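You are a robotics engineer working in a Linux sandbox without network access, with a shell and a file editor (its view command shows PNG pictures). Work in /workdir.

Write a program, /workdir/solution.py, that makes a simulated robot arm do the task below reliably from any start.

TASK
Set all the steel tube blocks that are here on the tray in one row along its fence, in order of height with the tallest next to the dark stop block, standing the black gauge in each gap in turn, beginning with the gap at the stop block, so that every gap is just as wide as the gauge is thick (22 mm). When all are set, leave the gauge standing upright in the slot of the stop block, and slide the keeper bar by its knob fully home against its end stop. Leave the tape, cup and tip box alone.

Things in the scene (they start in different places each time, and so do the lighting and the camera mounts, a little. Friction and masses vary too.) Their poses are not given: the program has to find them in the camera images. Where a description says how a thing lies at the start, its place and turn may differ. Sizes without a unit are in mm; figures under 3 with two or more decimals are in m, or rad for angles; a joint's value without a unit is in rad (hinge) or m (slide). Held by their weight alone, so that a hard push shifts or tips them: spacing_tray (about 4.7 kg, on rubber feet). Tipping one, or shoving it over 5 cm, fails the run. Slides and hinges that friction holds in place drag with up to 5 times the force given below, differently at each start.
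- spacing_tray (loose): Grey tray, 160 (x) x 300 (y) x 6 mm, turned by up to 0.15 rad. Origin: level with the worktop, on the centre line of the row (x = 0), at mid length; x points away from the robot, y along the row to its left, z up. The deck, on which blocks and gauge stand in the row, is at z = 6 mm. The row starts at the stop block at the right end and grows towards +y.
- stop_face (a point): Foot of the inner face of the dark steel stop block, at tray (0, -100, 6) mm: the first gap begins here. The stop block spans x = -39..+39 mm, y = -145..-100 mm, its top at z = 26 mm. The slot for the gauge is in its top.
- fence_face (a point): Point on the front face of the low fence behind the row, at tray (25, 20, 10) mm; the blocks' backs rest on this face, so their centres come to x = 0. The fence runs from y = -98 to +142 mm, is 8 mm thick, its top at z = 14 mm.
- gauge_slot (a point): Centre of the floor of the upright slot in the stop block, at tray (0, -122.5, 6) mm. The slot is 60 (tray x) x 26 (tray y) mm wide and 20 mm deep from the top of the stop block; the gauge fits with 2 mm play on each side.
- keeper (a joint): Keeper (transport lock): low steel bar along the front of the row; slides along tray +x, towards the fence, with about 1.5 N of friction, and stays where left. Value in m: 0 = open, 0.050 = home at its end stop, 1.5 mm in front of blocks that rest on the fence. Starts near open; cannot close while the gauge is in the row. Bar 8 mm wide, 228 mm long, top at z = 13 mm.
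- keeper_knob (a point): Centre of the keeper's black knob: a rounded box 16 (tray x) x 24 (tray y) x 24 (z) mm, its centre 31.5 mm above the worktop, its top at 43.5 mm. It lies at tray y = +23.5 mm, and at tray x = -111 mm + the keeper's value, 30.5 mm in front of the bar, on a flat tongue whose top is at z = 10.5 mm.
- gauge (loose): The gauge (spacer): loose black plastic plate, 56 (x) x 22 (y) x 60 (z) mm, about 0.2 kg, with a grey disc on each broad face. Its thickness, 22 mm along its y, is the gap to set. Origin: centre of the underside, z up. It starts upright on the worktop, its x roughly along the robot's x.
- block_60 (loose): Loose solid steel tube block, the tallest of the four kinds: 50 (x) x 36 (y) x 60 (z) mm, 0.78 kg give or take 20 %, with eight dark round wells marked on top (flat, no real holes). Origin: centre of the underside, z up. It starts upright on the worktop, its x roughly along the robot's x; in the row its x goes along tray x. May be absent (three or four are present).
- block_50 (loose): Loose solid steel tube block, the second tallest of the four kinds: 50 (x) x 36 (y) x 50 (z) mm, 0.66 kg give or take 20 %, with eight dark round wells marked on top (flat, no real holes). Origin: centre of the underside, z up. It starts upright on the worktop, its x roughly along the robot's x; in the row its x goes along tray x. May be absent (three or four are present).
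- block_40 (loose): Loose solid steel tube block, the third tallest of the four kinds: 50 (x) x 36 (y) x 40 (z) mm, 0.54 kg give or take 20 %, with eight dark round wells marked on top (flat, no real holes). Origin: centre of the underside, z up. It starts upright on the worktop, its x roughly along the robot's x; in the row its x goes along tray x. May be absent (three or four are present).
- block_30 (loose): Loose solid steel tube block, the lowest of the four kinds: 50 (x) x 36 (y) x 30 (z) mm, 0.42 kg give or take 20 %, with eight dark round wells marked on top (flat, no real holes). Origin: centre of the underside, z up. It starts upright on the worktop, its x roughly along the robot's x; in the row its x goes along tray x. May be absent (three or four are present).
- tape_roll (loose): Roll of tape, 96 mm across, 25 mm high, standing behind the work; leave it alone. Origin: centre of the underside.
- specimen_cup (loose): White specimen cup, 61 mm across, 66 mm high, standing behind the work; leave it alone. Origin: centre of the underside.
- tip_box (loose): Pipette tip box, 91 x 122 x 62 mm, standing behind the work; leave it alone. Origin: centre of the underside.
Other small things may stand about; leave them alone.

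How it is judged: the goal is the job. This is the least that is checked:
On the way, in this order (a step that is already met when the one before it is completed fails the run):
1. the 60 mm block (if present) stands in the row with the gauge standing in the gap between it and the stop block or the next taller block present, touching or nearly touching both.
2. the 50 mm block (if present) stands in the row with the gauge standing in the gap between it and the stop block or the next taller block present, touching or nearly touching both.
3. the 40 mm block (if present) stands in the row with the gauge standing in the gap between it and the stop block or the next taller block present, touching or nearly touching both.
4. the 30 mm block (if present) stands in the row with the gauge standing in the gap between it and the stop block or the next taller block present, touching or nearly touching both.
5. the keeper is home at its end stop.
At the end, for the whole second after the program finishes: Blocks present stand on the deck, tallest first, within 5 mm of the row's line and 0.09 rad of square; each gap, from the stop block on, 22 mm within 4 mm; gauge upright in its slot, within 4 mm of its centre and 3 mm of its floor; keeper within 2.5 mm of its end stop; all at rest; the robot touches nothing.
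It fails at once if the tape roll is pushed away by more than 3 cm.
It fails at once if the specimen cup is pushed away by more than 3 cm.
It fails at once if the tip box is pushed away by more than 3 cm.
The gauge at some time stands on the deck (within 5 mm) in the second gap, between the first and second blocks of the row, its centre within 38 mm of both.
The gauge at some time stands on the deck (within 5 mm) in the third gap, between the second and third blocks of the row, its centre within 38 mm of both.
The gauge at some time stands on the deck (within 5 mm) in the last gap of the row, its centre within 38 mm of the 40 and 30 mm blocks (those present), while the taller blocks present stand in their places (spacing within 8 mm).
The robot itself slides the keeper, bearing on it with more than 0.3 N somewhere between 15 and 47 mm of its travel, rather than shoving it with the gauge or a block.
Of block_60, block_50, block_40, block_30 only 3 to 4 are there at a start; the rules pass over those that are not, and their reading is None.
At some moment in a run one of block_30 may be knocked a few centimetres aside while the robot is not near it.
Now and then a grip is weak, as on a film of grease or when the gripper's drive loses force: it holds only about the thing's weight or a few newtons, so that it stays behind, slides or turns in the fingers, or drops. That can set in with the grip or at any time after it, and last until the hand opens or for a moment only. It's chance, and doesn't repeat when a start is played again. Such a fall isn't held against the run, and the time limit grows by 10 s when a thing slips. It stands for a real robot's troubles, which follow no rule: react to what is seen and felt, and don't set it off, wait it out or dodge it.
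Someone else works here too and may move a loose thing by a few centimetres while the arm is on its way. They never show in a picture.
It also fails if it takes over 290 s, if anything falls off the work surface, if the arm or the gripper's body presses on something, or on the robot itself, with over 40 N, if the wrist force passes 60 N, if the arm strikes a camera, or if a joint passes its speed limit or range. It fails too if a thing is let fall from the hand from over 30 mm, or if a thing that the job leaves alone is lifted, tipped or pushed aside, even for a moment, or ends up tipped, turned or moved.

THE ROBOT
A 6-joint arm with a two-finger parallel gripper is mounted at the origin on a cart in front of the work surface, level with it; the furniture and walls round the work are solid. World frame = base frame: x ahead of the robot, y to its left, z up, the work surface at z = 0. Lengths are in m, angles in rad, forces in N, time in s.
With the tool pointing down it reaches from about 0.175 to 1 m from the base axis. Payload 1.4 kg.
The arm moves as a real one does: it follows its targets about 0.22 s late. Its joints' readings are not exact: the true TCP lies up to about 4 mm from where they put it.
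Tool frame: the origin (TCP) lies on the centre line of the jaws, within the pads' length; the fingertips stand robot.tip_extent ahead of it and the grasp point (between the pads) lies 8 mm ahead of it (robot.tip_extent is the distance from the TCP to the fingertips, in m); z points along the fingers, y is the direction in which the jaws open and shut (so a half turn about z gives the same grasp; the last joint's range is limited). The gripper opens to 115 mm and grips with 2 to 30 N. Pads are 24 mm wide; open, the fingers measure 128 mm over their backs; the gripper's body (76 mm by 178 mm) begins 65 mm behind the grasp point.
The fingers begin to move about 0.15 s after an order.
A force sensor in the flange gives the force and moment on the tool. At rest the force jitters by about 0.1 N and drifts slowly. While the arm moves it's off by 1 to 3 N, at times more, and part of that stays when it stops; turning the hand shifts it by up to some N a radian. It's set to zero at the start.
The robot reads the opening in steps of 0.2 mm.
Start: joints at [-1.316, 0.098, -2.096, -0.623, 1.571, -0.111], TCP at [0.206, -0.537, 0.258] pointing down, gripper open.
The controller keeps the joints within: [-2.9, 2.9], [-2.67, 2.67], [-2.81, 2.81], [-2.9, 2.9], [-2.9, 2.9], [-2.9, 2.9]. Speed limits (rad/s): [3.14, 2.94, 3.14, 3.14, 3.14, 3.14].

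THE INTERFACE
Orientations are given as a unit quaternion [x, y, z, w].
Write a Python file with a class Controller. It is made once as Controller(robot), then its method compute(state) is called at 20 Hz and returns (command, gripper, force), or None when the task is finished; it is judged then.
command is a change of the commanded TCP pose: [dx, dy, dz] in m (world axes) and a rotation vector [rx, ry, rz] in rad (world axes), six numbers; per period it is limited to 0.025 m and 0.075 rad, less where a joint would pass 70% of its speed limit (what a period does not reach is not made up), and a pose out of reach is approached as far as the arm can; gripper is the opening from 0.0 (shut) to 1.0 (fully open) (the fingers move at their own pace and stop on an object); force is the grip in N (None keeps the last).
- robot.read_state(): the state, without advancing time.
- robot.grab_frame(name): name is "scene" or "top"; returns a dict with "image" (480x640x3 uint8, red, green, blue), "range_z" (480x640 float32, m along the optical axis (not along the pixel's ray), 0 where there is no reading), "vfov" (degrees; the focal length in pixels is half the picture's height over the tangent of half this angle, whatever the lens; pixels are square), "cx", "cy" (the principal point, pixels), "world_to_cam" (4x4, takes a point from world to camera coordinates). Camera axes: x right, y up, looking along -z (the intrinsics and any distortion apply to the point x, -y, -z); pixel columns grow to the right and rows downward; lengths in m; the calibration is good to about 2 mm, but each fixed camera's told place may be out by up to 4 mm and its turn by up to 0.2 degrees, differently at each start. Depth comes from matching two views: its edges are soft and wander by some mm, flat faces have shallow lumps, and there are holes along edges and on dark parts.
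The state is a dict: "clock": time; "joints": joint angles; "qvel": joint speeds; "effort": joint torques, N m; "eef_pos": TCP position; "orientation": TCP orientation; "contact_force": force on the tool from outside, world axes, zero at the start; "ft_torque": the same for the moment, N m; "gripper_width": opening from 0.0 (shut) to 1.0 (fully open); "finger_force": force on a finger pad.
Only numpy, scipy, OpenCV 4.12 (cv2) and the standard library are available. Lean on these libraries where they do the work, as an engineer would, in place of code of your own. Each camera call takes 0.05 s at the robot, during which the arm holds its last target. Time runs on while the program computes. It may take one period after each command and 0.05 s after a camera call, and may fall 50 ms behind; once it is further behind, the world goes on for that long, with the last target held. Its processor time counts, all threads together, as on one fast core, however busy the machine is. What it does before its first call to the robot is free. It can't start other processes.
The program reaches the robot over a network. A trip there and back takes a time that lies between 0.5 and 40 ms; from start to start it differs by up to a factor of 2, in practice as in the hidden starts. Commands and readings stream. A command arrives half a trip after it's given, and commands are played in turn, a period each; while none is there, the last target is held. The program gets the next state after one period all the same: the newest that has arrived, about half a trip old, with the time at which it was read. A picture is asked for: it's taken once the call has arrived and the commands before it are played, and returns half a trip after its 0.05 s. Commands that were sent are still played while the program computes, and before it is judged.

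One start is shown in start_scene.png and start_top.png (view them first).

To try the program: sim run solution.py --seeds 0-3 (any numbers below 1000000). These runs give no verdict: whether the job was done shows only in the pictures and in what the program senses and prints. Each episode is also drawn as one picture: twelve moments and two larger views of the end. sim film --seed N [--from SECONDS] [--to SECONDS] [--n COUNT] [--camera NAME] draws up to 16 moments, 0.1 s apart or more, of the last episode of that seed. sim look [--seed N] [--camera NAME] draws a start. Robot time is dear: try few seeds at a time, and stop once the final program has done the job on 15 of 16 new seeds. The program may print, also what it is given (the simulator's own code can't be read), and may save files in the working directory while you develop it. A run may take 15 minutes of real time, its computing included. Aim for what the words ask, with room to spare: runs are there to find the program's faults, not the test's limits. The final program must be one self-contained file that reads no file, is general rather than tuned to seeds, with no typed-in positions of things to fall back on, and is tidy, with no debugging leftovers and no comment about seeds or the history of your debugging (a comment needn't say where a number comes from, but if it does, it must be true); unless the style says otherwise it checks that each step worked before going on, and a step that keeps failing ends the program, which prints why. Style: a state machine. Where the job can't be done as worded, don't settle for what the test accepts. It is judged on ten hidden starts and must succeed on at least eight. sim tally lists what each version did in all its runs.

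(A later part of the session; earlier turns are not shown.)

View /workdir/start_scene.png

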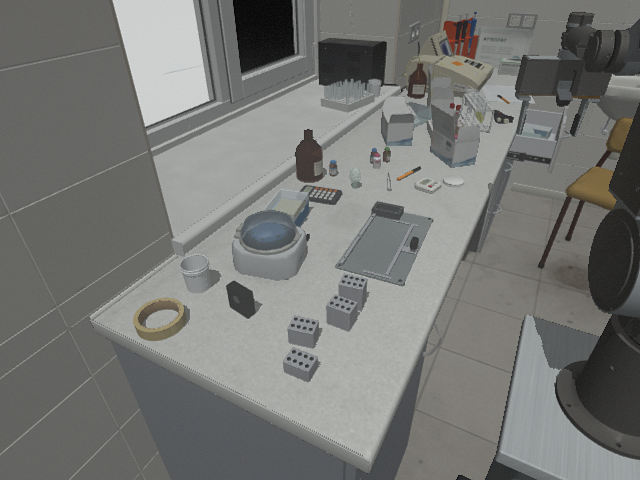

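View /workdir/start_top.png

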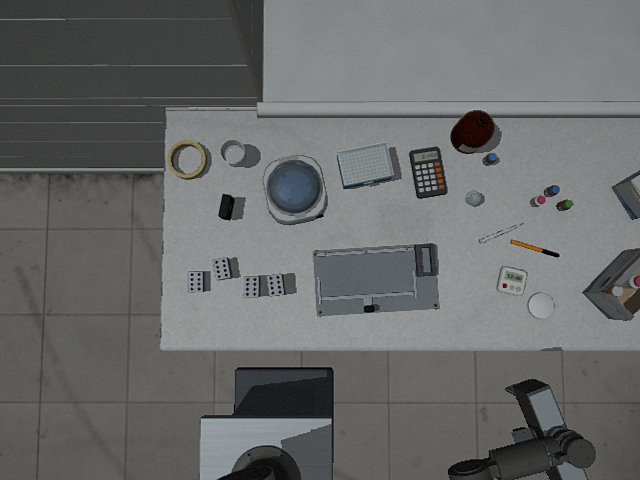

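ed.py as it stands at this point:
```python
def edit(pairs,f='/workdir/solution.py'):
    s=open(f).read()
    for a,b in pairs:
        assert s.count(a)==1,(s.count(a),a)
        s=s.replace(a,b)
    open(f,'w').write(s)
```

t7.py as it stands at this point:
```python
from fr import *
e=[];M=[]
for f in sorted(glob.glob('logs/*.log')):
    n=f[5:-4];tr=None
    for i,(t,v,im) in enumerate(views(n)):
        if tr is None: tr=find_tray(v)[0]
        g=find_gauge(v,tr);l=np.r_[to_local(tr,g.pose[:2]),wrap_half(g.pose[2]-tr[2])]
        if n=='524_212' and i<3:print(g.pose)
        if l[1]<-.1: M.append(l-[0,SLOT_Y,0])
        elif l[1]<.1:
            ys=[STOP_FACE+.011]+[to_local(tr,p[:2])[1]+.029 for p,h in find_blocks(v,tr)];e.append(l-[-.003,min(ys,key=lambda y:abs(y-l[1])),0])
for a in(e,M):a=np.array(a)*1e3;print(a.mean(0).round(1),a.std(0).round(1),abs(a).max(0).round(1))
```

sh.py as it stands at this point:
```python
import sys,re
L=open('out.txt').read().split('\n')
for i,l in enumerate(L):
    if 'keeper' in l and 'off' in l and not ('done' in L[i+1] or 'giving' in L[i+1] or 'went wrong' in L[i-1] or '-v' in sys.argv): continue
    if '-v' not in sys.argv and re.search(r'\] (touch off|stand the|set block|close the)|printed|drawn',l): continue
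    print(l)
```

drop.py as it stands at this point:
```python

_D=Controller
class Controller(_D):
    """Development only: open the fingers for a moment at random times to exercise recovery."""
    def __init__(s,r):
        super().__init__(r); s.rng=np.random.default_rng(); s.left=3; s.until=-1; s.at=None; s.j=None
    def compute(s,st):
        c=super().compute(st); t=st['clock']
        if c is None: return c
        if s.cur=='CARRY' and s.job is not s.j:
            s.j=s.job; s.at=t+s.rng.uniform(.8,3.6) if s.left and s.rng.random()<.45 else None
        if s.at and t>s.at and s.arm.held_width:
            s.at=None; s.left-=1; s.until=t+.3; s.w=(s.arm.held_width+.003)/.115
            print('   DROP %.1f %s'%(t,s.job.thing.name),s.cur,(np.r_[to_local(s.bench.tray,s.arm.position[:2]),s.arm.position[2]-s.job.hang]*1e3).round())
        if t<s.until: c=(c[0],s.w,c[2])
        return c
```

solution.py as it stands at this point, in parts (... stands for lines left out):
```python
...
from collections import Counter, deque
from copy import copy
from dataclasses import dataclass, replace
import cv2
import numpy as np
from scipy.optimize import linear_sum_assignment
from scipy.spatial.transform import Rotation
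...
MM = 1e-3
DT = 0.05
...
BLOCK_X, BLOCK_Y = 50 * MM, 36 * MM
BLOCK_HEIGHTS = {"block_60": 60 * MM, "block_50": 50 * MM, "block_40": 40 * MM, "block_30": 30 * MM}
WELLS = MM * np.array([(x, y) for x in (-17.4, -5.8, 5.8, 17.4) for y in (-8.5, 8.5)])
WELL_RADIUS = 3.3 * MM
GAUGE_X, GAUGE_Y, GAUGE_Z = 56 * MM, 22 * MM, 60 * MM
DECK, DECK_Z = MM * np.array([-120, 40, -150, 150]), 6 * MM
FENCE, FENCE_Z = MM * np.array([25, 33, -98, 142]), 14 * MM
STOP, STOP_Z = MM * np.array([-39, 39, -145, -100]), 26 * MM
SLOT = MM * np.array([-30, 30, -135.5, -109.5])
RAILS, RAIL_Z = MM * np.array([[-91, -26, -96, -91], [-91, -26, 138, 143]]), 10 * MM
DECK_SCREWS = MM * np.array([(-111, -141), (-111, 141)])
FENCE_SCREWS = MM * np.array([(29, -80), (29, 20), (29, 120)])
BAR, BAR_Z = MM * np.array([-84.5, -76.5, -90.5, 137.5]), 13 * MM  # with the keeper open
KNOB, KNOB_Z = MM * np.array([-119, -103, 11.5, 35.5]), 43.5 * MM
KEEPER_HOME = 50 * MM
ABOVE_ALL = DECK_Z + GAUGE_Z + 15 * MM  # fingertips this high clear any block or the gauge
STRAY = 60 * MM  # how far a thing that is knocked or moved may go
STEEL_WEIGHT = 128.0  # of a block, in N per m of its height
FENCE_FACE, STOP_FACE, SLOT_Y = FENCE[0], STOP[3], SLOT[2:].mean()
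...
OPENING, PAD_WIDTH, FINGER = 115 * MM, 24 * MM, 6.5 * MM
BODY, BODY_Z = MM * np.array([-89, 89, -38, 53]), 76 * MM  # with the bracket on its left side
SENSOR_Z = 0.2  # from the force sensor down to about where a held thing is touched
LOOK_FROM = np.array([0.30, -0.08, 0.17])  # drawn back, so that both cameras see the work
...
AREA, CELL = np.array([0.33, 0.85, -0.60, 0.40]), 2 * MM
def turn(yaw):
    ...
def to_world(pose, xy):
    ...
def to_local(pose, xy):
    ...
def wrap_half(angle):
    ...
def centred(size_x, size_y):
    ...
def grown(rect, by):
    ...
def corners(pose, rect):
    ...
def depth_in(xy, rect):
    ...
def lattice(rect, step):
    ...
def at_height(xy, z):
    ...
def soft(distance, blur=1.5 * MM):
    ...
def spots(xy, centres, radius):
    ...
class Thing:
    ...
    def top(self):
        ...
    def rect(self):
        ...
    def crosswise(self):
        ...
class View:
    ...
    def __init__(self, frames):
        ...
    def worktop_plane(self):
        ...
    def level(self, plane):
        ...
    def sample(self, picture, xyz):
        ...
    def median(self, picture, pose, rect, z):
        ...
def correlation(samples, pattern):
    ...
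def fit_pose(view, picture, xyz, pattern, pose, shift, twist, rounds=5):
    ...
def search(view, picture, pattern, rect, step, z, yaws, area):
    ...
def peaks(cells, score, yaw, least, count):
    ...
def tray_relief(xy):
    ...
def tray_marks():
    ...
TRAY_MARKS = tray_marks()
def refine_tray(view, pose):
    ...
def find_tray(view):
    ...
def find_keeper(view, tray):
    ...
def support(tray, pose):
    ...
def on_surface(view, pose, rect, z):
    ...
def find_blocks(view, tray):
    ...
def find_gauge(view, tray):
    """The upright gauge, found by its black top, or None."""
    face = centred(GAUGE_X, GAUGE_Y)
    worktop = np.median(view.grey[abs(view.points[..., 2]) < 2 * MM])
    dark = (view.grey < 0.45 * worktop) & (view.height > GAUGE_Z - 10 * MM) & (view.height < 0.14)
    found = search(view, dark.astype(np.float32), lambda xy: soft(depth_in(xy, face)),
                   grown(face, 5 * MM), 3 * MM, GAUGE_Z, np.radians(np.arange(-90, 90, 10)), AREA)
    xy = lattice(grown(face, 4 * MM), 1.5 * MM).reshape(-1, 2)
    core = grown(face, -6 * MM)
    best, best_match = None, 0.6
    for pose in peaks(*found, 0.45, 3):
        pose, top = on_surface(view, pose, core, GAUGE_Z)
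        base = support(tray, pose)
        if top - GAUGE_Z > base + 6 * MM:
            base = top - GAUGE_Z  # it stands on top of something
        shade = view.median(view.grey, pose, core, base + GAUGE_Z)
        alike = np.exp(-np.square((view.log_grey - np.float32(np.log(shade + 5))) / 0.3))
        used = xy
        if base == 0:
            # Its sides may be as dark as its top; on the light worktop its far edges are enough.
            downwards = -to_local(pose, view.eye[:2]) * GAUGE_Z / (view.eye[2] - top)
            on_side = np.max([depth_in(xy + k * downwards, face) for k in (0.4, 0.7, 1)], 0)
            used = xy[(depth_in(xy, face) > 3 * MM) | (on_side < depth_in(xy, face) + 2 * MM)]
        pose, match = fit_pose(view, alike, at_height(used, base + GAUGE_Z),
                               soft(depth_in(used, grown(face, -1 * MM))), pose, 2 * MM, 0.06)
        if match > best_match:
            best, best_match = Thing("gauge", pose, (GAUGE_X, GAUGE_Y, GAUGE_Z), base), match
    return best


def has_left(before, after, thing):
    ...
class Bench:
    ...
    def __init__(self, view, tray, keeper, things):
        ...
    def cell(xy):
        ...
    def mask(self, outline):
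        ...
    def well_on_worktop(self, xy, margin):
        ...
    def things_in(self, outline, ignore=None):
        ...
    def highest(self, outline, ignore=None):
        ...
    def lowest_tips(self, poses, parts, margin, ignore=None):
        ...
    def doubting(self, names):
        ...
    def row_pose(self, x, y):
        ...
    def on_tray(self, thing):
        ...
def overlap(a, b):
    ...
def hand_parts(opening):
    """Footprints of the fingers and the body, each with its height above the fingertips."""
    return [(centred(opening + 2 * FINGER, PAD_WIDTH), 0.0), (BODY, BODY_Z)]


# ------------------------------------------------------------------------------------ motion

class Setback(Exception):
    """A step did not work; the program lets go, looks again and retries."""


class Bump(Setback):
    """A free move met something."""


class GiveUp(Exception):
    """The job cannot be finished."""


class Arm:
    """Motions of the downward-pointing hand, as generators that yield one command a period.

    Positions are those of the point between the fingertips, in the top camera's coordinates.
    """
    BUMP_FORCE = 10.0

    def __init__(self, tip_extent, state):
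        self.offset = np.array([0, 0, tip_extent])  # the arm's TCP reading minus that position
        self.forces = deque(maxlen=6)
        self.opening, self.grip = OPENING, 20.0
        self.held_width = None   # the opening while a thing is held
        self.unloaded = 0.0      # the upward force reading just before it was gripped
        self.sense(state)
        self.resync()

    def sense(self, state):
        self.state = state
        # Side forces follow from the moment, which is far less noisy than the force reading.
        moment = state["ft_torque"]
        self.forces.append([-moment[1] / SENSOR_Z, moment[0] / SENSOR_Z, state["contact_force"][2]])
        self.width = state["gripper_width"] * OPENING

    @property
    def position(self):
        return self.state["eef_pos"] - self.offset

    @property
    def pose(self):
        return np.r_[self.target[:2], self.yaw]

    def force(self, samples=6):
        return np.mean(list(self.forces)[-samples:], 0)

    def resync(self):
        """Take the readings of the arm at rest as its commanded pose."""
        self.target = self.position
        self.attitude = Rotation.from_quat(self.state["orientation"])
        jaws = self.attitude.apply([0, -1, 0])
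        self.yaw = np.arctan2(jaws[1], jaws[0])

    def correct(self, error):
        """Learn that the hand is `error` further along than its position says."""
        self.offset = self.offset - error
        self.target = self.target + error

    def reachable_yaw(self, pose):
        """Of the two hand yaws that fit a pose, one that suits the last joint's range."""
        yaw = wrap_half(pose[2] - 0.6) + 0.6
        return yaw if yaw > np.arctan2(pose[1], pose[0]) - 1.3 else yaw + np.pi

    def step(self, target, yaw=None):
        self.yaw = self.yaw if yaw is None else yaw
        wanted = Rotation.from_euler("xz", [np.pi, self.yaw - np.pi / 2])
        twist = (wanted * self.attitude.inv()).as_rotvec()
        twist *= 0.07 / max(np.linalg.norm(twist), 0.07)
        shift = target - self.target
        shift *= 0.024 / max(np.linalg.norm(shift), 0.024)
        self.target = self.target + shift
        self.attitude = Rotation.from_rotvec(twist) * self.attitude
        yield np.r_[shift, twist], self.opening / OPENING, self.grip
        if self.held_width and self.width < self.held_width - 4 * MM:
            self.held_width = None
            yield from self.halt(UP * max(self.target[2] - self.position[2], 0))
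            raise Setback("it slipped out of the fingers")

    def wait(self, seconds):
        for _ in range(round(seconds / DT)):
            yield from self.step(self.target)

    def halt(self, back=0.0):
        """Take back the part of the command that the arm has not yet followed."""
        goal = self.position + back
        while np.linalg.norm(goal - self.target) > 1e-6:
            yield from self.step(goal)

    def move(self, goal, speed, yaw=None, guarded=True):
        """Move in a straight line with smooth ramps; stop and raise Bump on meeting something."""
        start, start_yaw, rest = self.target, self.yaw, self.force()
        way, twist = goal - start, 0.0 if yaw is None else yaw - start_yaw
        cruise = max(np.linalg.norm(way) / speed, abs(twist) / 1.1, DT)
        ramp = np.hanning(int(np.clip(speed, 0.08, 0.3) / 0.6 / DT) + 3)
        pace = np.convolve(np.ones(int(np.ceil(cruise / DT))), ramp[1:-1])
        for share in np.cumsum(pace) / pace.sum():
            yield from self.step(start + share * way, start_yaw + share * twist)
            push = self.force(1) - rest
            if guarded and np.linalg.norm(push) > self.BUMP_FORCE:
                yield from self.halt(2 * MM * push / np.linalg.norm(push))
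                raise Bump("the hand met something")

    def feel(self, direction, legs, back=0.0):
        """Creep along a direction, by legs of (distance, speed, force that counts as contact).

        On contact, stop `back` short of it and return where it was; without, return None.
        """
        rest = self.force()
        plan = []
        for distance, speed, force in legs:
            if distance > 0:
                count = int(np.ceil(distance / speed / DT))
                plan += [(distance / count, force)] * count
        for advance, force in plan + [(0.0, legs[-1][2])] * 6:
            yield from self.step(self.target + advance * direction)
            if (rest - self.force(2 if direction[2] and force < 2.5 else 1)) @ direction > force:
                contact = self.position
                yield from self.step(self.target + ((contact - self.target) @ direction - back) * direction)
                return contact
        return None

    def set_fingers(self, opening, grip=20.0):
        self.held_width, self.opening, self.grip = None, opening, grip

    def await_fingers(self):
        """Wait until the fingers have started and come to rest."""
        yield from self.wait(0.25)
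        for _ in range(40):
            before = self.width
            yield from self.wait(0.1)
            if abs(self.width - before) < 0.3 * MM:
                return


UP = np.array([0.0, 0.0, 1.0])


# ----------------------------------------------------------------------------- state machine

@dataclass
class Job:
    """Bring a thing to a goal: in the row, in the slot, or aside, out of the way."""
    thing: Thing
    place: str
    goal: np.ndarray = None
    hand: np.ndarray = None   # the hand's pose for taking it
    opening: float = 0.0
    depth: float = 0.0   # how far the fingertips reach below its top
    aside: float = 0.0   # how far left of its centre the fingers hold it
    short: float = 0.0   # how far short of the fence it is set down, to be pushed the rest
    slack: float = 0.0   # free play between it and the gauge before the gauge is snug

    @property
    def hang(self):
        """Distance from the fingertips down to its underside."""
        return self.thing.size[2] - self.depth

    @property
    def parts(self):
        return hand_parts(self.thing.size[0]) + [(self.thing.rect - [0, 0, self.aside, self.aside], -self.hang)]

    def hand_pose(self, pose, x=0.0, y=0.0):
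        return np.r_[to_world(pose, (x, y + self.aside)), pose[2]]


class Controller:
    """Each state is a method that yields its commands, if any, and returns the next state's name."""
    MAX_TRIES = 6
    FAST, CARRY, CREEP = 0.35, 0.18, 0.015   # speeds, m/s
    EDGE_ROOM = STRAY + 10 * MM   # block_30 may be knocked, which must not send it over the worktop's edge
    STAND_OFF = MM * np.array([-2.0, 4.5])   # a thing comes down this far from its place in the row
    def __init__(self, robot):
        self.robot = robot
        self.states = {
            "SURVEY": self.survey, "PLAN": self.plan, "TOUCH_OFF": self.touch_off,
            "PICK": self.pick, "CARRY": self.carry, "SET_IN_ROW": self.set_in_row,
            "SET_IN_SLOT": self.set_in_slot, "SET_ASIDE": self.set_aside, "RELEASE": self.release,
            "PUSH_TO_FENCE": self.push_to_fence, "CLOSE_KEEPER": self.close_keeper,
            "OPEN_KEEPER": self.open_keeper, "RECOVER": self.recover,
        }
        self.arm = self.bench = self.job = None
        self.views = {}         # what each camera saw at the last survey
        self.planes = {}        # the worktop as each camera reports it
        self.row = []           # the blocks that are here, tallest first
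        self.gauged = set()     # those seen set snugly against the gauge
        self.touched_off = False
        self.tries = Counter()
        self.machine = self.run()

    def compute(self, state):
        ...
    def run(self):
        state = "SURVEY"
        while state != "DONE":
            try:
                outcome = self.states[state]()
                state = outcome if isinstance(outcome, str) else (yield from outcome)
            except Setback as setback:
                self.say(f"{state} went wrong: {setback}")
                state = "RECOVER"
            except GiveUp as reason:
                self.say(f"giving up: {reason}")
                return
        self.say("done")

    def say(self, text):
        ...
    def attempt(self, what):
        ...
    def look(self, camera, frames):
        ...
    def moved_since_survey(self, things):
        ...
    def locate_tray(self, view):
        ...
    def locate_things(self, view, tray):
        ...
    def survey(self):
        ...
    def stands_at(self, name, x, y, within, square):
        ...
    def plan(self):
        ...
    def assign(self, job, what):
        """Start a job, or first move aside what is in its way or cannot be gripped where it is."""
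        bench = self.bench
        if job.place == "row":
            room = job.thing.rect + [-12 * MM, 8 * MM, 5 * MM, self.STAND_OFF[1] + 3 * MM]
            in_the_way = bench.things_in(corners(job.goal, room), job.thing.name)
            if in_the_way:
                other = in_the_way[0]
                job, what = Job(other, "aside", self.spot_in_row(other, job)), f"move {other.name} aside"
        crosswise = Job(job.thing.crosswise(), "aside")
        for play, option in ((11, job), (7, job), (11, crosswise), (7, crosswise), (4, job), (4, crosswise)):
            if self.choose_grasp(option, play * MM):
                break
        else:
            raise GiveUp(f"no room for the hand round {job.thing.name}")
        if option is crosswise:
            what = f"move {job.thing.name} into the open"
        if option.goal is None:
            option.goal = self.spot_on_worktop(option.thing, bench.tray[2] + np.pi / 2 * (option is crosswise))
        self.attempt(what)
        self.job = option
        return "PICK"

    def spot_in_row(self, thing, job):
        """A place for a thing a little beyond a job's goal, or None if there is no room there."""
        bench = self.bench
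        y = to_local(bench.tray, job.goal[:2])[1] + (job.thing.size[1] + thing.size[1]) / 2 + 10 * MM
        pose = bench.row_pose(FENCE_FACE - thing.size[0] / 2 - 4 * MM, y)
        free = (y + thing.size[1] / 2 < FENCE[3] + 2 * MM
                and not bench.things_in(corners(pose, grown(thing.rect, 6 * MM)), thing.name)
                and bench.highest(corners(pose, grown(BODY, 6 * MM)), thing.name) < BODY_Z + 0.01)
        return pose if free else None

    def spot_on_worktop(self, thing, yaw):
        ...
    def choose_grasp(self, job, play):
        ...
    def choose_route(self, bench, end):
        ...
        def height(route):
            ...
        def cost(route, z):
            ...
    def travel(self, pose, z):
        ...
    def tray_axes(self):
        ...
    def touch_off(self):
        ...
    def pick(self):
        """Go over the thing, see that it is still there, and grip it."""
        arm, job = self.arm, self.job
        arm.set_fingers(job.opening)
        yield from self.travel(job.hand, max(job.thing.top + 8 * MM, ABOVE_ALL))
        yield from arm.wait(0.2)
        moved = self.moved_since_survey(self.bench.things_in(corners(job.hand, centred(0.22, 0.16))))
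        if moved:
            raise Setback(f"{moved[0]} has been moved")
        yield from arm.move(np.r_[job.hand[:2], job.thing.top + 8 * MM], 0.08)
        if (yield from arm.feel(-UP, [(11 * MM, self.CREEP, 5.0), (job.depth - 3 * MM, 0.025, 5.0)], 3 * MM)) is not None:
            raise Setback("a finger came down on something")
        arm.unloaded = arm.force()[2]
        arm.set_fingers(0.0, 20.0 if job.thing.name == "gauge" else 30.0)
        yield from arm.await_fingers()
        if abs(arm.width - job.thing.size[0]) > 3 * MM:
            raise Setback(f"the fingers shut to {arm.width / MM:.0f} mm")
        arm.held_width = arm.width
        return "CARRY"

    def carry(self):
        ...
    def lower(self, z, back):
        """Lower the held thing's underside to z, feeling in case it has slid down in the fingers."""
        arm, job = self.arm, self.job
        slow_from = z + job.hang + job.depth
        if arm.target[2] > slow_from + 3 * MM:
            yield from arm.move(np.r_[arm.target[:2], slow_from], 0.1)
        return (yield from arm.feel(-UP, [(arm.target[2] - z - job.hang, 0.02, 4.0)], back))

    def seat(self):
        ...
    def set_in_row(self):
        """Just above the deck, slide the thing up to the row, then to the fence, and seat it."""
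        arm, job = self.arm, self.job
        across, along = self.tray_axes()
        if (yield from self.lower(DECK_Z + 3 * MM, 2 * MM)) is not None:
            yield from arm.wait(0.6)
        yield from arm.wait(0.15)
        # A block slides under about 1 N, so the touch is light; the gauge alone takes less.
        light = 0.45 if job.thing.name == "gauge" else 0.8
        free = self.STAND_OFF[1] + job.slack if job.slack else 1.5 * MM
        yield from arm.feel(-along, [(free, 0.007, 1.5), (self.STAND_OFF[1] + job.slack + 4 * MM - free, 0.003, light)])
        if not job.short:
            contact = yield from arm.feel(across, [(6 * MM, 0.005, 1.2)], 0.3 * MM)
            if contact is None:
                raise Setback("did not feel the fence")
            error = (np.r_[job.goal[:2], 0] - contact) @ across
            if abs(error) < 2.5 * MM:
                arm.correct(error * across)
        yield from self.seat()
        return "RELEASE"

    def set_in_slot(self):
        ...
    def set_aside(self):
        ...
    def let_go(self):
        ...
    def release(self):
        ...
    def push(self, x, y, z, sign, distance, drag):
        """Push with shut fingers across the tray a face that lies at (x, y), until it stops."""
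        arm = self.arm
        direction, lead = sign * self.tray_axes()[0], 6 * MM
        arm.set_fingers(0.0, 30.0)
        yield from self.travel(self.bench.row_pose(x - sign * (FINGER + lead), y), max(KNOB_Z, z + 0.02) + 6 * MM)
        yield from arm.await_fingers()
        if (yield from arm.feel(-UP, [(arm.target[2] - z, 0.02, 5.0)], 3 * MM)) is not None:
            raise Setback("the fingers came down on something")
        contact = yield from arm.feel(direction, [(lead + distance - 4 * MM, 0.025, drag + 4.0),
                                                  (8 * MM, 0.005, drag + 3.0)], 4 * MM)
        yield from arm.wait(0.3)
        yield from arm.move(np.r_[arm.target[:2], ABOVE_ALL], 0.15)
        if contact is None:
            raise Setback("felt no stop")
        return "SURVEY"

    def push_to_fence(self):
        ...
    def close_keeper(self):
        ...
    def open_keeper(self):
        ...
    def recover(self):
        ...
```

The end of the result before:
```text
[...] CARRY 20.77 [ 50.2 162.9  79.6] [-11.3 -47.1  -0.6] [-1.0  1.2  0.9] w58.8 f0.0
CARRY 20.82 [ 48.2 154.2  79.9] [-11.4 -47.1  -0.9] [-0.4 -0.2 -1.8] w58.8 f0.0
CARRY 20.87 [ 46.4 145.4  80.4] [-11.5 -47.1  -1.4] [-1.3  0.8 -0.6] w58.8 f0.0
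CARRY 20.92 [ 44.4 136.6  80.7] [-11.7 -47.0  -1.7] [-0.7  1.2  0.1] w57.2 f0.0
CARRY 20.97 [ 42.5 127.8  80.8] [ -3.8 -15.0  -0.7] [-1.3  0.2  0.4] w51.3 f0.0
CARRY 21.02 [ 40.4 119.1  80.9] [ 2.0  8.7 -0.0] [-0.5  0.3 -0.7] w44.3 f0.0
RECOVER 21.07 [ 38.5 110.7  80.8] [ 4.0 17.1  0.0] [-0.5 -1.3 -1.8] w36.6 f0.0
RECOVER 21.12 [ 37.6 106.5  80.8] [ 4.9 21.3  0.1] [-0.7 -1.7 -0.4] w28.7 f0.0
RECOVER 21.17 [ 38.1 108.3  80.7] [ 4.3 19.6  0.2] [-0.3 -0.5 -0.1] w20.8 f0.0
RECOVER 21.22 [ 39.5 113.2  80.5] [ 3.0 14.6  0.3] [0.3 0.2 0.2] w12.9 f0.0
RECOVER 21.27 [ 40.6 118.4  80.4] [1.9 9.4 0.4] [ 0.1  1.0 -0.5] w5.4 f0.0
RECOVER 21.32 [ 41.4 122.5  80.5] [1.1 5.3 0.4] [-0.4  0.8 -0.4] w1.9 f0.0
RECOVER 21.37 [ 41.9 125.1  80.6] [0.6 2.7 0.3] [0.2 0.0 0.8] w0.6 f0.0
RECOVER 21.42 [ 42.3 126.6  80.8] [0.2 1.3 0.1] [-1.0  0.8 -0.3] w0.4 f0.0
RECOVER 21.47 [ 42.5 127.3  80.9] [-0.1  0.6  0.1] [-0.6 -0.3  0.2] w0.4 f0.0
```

```bash
cd /workdir; python3 - <<'E'
from ed import edit
edit([
("""            self.held_width = None
            yield from self.halt(UP * max(self.target[2] - self.position[2], 0))
""","""            # Open and rise at once, so that the fingers do not come down on it.
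            self.set_fingers(self.held_width + 14 * MM)
            yield from self.halt(UP * max(self.target[2] - self.position[2], 20 * MM))
"""),
("""        if match > best_match:
""","""        beyond_ends = to_world(pose, np.outer((-1, 1), (GAUGE_X / 2 + 14 * MM, 0)))
        stands_free = view.sample(view.height, at_height(beyond_ends[None], top)).min() < top - 25 * MM
        if stands_free and match > best_match:
"""),
("""[(11 * MM, self.CREEP, 5.0), (job.depth - 3 * MM, 0.025, 5.0)], 3 * MM)) is not None:
            raise""","""descent, 15 * MM)) is not None:
            raise"""),
("""        if (yield from arm.feel(-UP, descent""","""        descent = [(11 * MM, self.CREEP, 4.0), (job.depth - 3 * MM, 0.02, 4.0)]
        if (yield from arm.feel(-UP, descent"""),
("0.35, 0.18, 0.015 ","0.35, 0.16, 0.013 "),
("[(arm.target[2] - z, 0.02, 5.0)], 3 * MM))","[(arm.target[2] - z, self.CREEP, 4.0)], 15 * MM))"),
("""slow_from = z + job.hang + job.depth
""","""slow_from = z + job.thing.size[2] + 4 * MM
"""),
("[(arm.target[2] - z - job.hang, 0.02, 4.0)]","[(arm.target[2] - z - job.hang, 0.018, 3.5)]"),
("""        crosswise = Job(job.thing.crosswise(), "aside")
""","""        if self.may_lean(job.thing):
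            job, what = Job(job.thing, "aside"), f"stand {job.thing.name} on the flat"
        self.lost = None
        crosswise = Job(job.thing.crosswise(), "aside")
"""),
("""    def spot_in_row(self""","""    def may_lean(self, thing):
        \"\"\"Whether a thing has just left the hand out of turn and lies on or against something.\"\"\"
        if not self.lost or self.lost.name != thing.name:
            return False
        stayed_behind = np.linalg.norm(thing.pose[:2] - self.lost.pose[:2]) < 4 * MM
        around = corners(thing.pose, centred(thing.size[0] / 2, thing.size[1] + 32 * MM))
        on_deck = depth_in(to_local(self.bench.tray, around), DECK) > 0
        return not stayed_behind and self.bench.highest(around, thing.name) > DECK_Z * on_deck.all()

    def spot_in_row(self"""),
("""        self.touched_off = False
""","""        self.lost = None        # the thing last let go of in a setback, as it stood before
        self.touched_off = False
"""),
("""                state = "RECOVER"
""","""                if state in self.HOLDING:
                    self.lost = self.job.thing
                state = "RECOVER"
"""),
("""    MAX_TRIES = 6
""","""    HOLDING = ("CARRY", "SET_IN_ROW", "SET_IN_SLOT", "SET_ASIDE")
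    MAX_TRIES = 6
"""),
("""        if (yield from self.lower(DECK_Z + 3 * MM, 2 * MM)) is not None:
            yield from arm.wait(0.6)
""","""        contact = yield from self.lower(DECK_Z + 3 * MM, 2 * MM)
        if contact is not None:
            if contact[2] - job.hang > FENCE_Z - 2 * MM:
                raise Setback("it has slid in the fingers or rests on something")
            yield from arm.wait(0.6)
"""),
])
edit([("s.until=t+.3; s.w=(s.arm.held_width+.003)/.115","s.until=t+(.08 if s.job.thing.name=='gauge' else s.rng.choice([.15,.3,2])); s.w=(s.arm.held_width+.003)/.115"),
("c=(c[0],s.w,c[2])","c=(c[0],s.w,c[2]) if s.job.thing.name=='gauge' else (c[0],c[1],2.)"),("uniform(.8,3.6)","uniform(1.,4.6)")],'/workdir/drop.py')
E
python3 t7.py | tail -2; cat solution.py dbg.py drop.py > devdrop.py; sim run devdrop.py --seeds 20-25 > out.txt;python3 sh.py
```

```text
[-0.3  0.   5.4] [ 0.7  0.8 18.2] [ 2.2  2.4 75. ]
[ 1.8 -0.6  1.6] [ 0.6  0.7 15.2] [ 3.3  1.6 40. ]
seed 20: ran (189.57 s, 2.19 s of it while the program computed)
  peaks (forces smoothed over 0.04 s; joint_speed as a share of its limit): {'wrist_N': 27.65, 'joint_speed': 0.46}; upsets: ['block_60 was moved 26 mm at 11.5 s']
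       DROP 53.7 gauge CARRY [ -3. -87.  74.]
    [ 53.9 s] CARRY went wrong: the grip does not hold it
    [ 54.1 s] RECOVER went wrong: it slipped out of the fingers
           60(0.2 -57.8 0.004) ge(-4.4 -87.5 0.004) keeper 9.8 off [ 1.4  1.6 20.7]
       DROP 79.3 block_50 CARRY [-13. 273.  23.]
    [ 79.6 s] CARRY went wrong: it slipped out of the fingers
           60(0.3 -57.8 0.000) ge(-2.2 -28.0 -0.019) keeper 9.8 off [ 1.7  1.6 20.7]
           60(0.2 -58.3 0.004) 50(0.2 -0.6 0.000) 40(0.6 57.2 0.004) 30(0.1 115.7 0.000) ge(1.4 -121.3 -0.011) keeper 50.2 off [ 2.4  1.6 20.7]
    [188.1 s] done
    /workdir/logs/490_315
    weak [79.4]
seed 21: ran (63.92 s, 1.02 s of it while the program computed)
  peaks (forces smoothed over 0.04 s; joint_speed as a share of its limit): {'wrist_N': 38.17, 'joint_speed': 0.41}; upsets: ['block_30 knocked at 38.9 s']
       DROP 55.7 gauge CARRY [ -3. -86.  75.]
    [ 56.6 s] SET_IN_ROW went wrong: the hand met something
    [ 62.1 s] giving up: cannot see gauge standing upright
    /workdir/logs/530_258
    weak [55.9]
seed 22: ran (223.0 s, 2.72 s of it while the program computed)
  peaks (forces smoothed over 0.04 s; joint_speed as a share of its limit): {'wrist_N': 22.45, 'joint_speed': 0.44}
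       DROP 19.5 gauge CARRY [114. 434.  39.]
    [ 19.9 s] CARRY went wrong: it slipped out of the fingers
            keeper 5.4 off [ 0.9 -1.8 20.8]
    [ 22.8 s] stand gauge on the flat
       DROP 29.1 gauge CARRY [ 96. 356.  40.]
    [ 29.5 s] SET_ASIDE went wrong: it slipped out of the fingers
            keeper 5.2 off [ 0.9 -1.8 20.8]
    [ 32.3 s] stand gauge on the flat
       DROP 39.7 gauge SET_ASIDE [104. 437.  24.]
    [ 40.1 s] SET_ASIDE went wrong: it slipped out of the fingers
            keeper 5.4 off [ 0.9 -1.8 20.8]
    [ 43.1 s] stand gauge on the flat
    [115.5 s] CARRY went wrong: it slipped out of the fingers
           60(-1.0 -59.1 -0.004) ge(-3.1 -29.6 0.018) keeper 5.4 off [ 1.  -1.8 20.8]
           40(-0.5 55.8 -0.008) 60(-0.9 -59.9 -0.001) 50(-0.8 -1.7 -0.001) 30(-0.7 114.5 -0.001) ge(-0.6 -123.6 0.014) keeper 49.6 off [ 1.1 -1.8 20.8]
    [221.5 s] done
    /workdir/logs/511_292
    weak [19.7, 29.3, 39.9, 103.1, 115.4]
seed 23: ran (27.42 s, 0.48 s of it while the program computed)
  peaks (forces smoothed over 0.04 s; joint_speed as a share of its limit): {'wrist_N': 27.75, 'joint_speed': 0.39}; upsets: ['block_60 was moved 27 mm at 11.8 s']
    [ 13.0 s] PICK went wrong: block_60 has been moved
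            keeper 7.6 off [-1.  -2.4 20.7]
       DROP 23.1 gauge CARRY [  6. 373.  49.]
    [ 23.6 s] CARRY went wrong: it slipped out of the fingers
           ge(213.2 239.1 0.845) keeper 7.6 off [-1.  -2.4 20.7]
    [ 26.1 s] giving up: no room for the hand round gauge
    /workdir/logs/488_322
    weak [23.3]
seed 24: ran (75.18 s, 1.27 s of it while the program computed)
  peaks (forces smoothed over 0.04 s; joint_speed as a share of its limit): {'wrist_N': 28.13, 'joint_speed': 0.41}; upsets: ['block_60 was moved 35 mm at 13.5 s', 'block_30 knocked at 46.2 s']
    [ 15.2 s] PICK went wrong: block_60 has been moved
            keeper 5.4 off [ 2.4 -8.6 20.7]
       DROP 62.9 gauge CARRY [ -3. -74.  75.]
    [ 63.8 s] SET_IN_ROW went wrong: the hand met something
    [ 73.3 s] giving up: cannot see gauge standing upright
    /workdir/logs/508_271
    weak [63.1]
seed 25: ran (246.84 s, 2.77 s of it while the program computed)
  peaks (forces smoothed over 0.04 s; joint_speed as a share of its limit): {'wrist_N': 27.58, 'joint_speed': 0.44}
       DROP 39.9 block_60 CARRY [-46. 359.  59.]
    [ 44.3 s] SET_IN_ROW went wrong: it has slid in the fingers or rests on something
           60(-2.7 -45.0 0.007) ge(-2.8 -88.4 -0.012) keeper 3.2 off [ 1.7 -2.1 20.7]
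    [ 48.7 s] stand block_60 on the flat
       DROP 83.6 gauge SET_IN_ROW [ -5. -26.  76.]
    [ 84.1 s] SET_IN_ROW went wrong: it slipped out of the fingers
           60(-0.9 -58.8 0.003) ge(-6.8 -22.5 -0.042) keeper 3.0 off [ 2.  -2.1 20.7]
    [ 86.8 s] stand gauge on the flat
       DROP 140.7 gauge SET_IN_ROW [-5. 35. 23.]
    [141.1 s] SET_IN_ROW went wrong: it has slid in the fingers or rests on something
           60(-0.8 -59.7 0.007) 50(-0.7 -1.0 0.003) ge(-5.1 32.1 -0.010) keeper 3.0 off [ 2.5 -2.1 20.7]
    [145.3 s] stand gauge on the flat
           60(-0.8 -59.6 0.007) 50(-0.6 -1.7 0.007) 40(0.0 55.9 -0.001) 30(-0.3 114.5 0.007) ge(2.7 -121.6 -0.023) keeper 49.6 off [ 3.4 -2.1 20.7]
    [245.3 s] done
    /workdir/logs/503_306
    weak [40.0, 83.8, 140.9]
6 run
```

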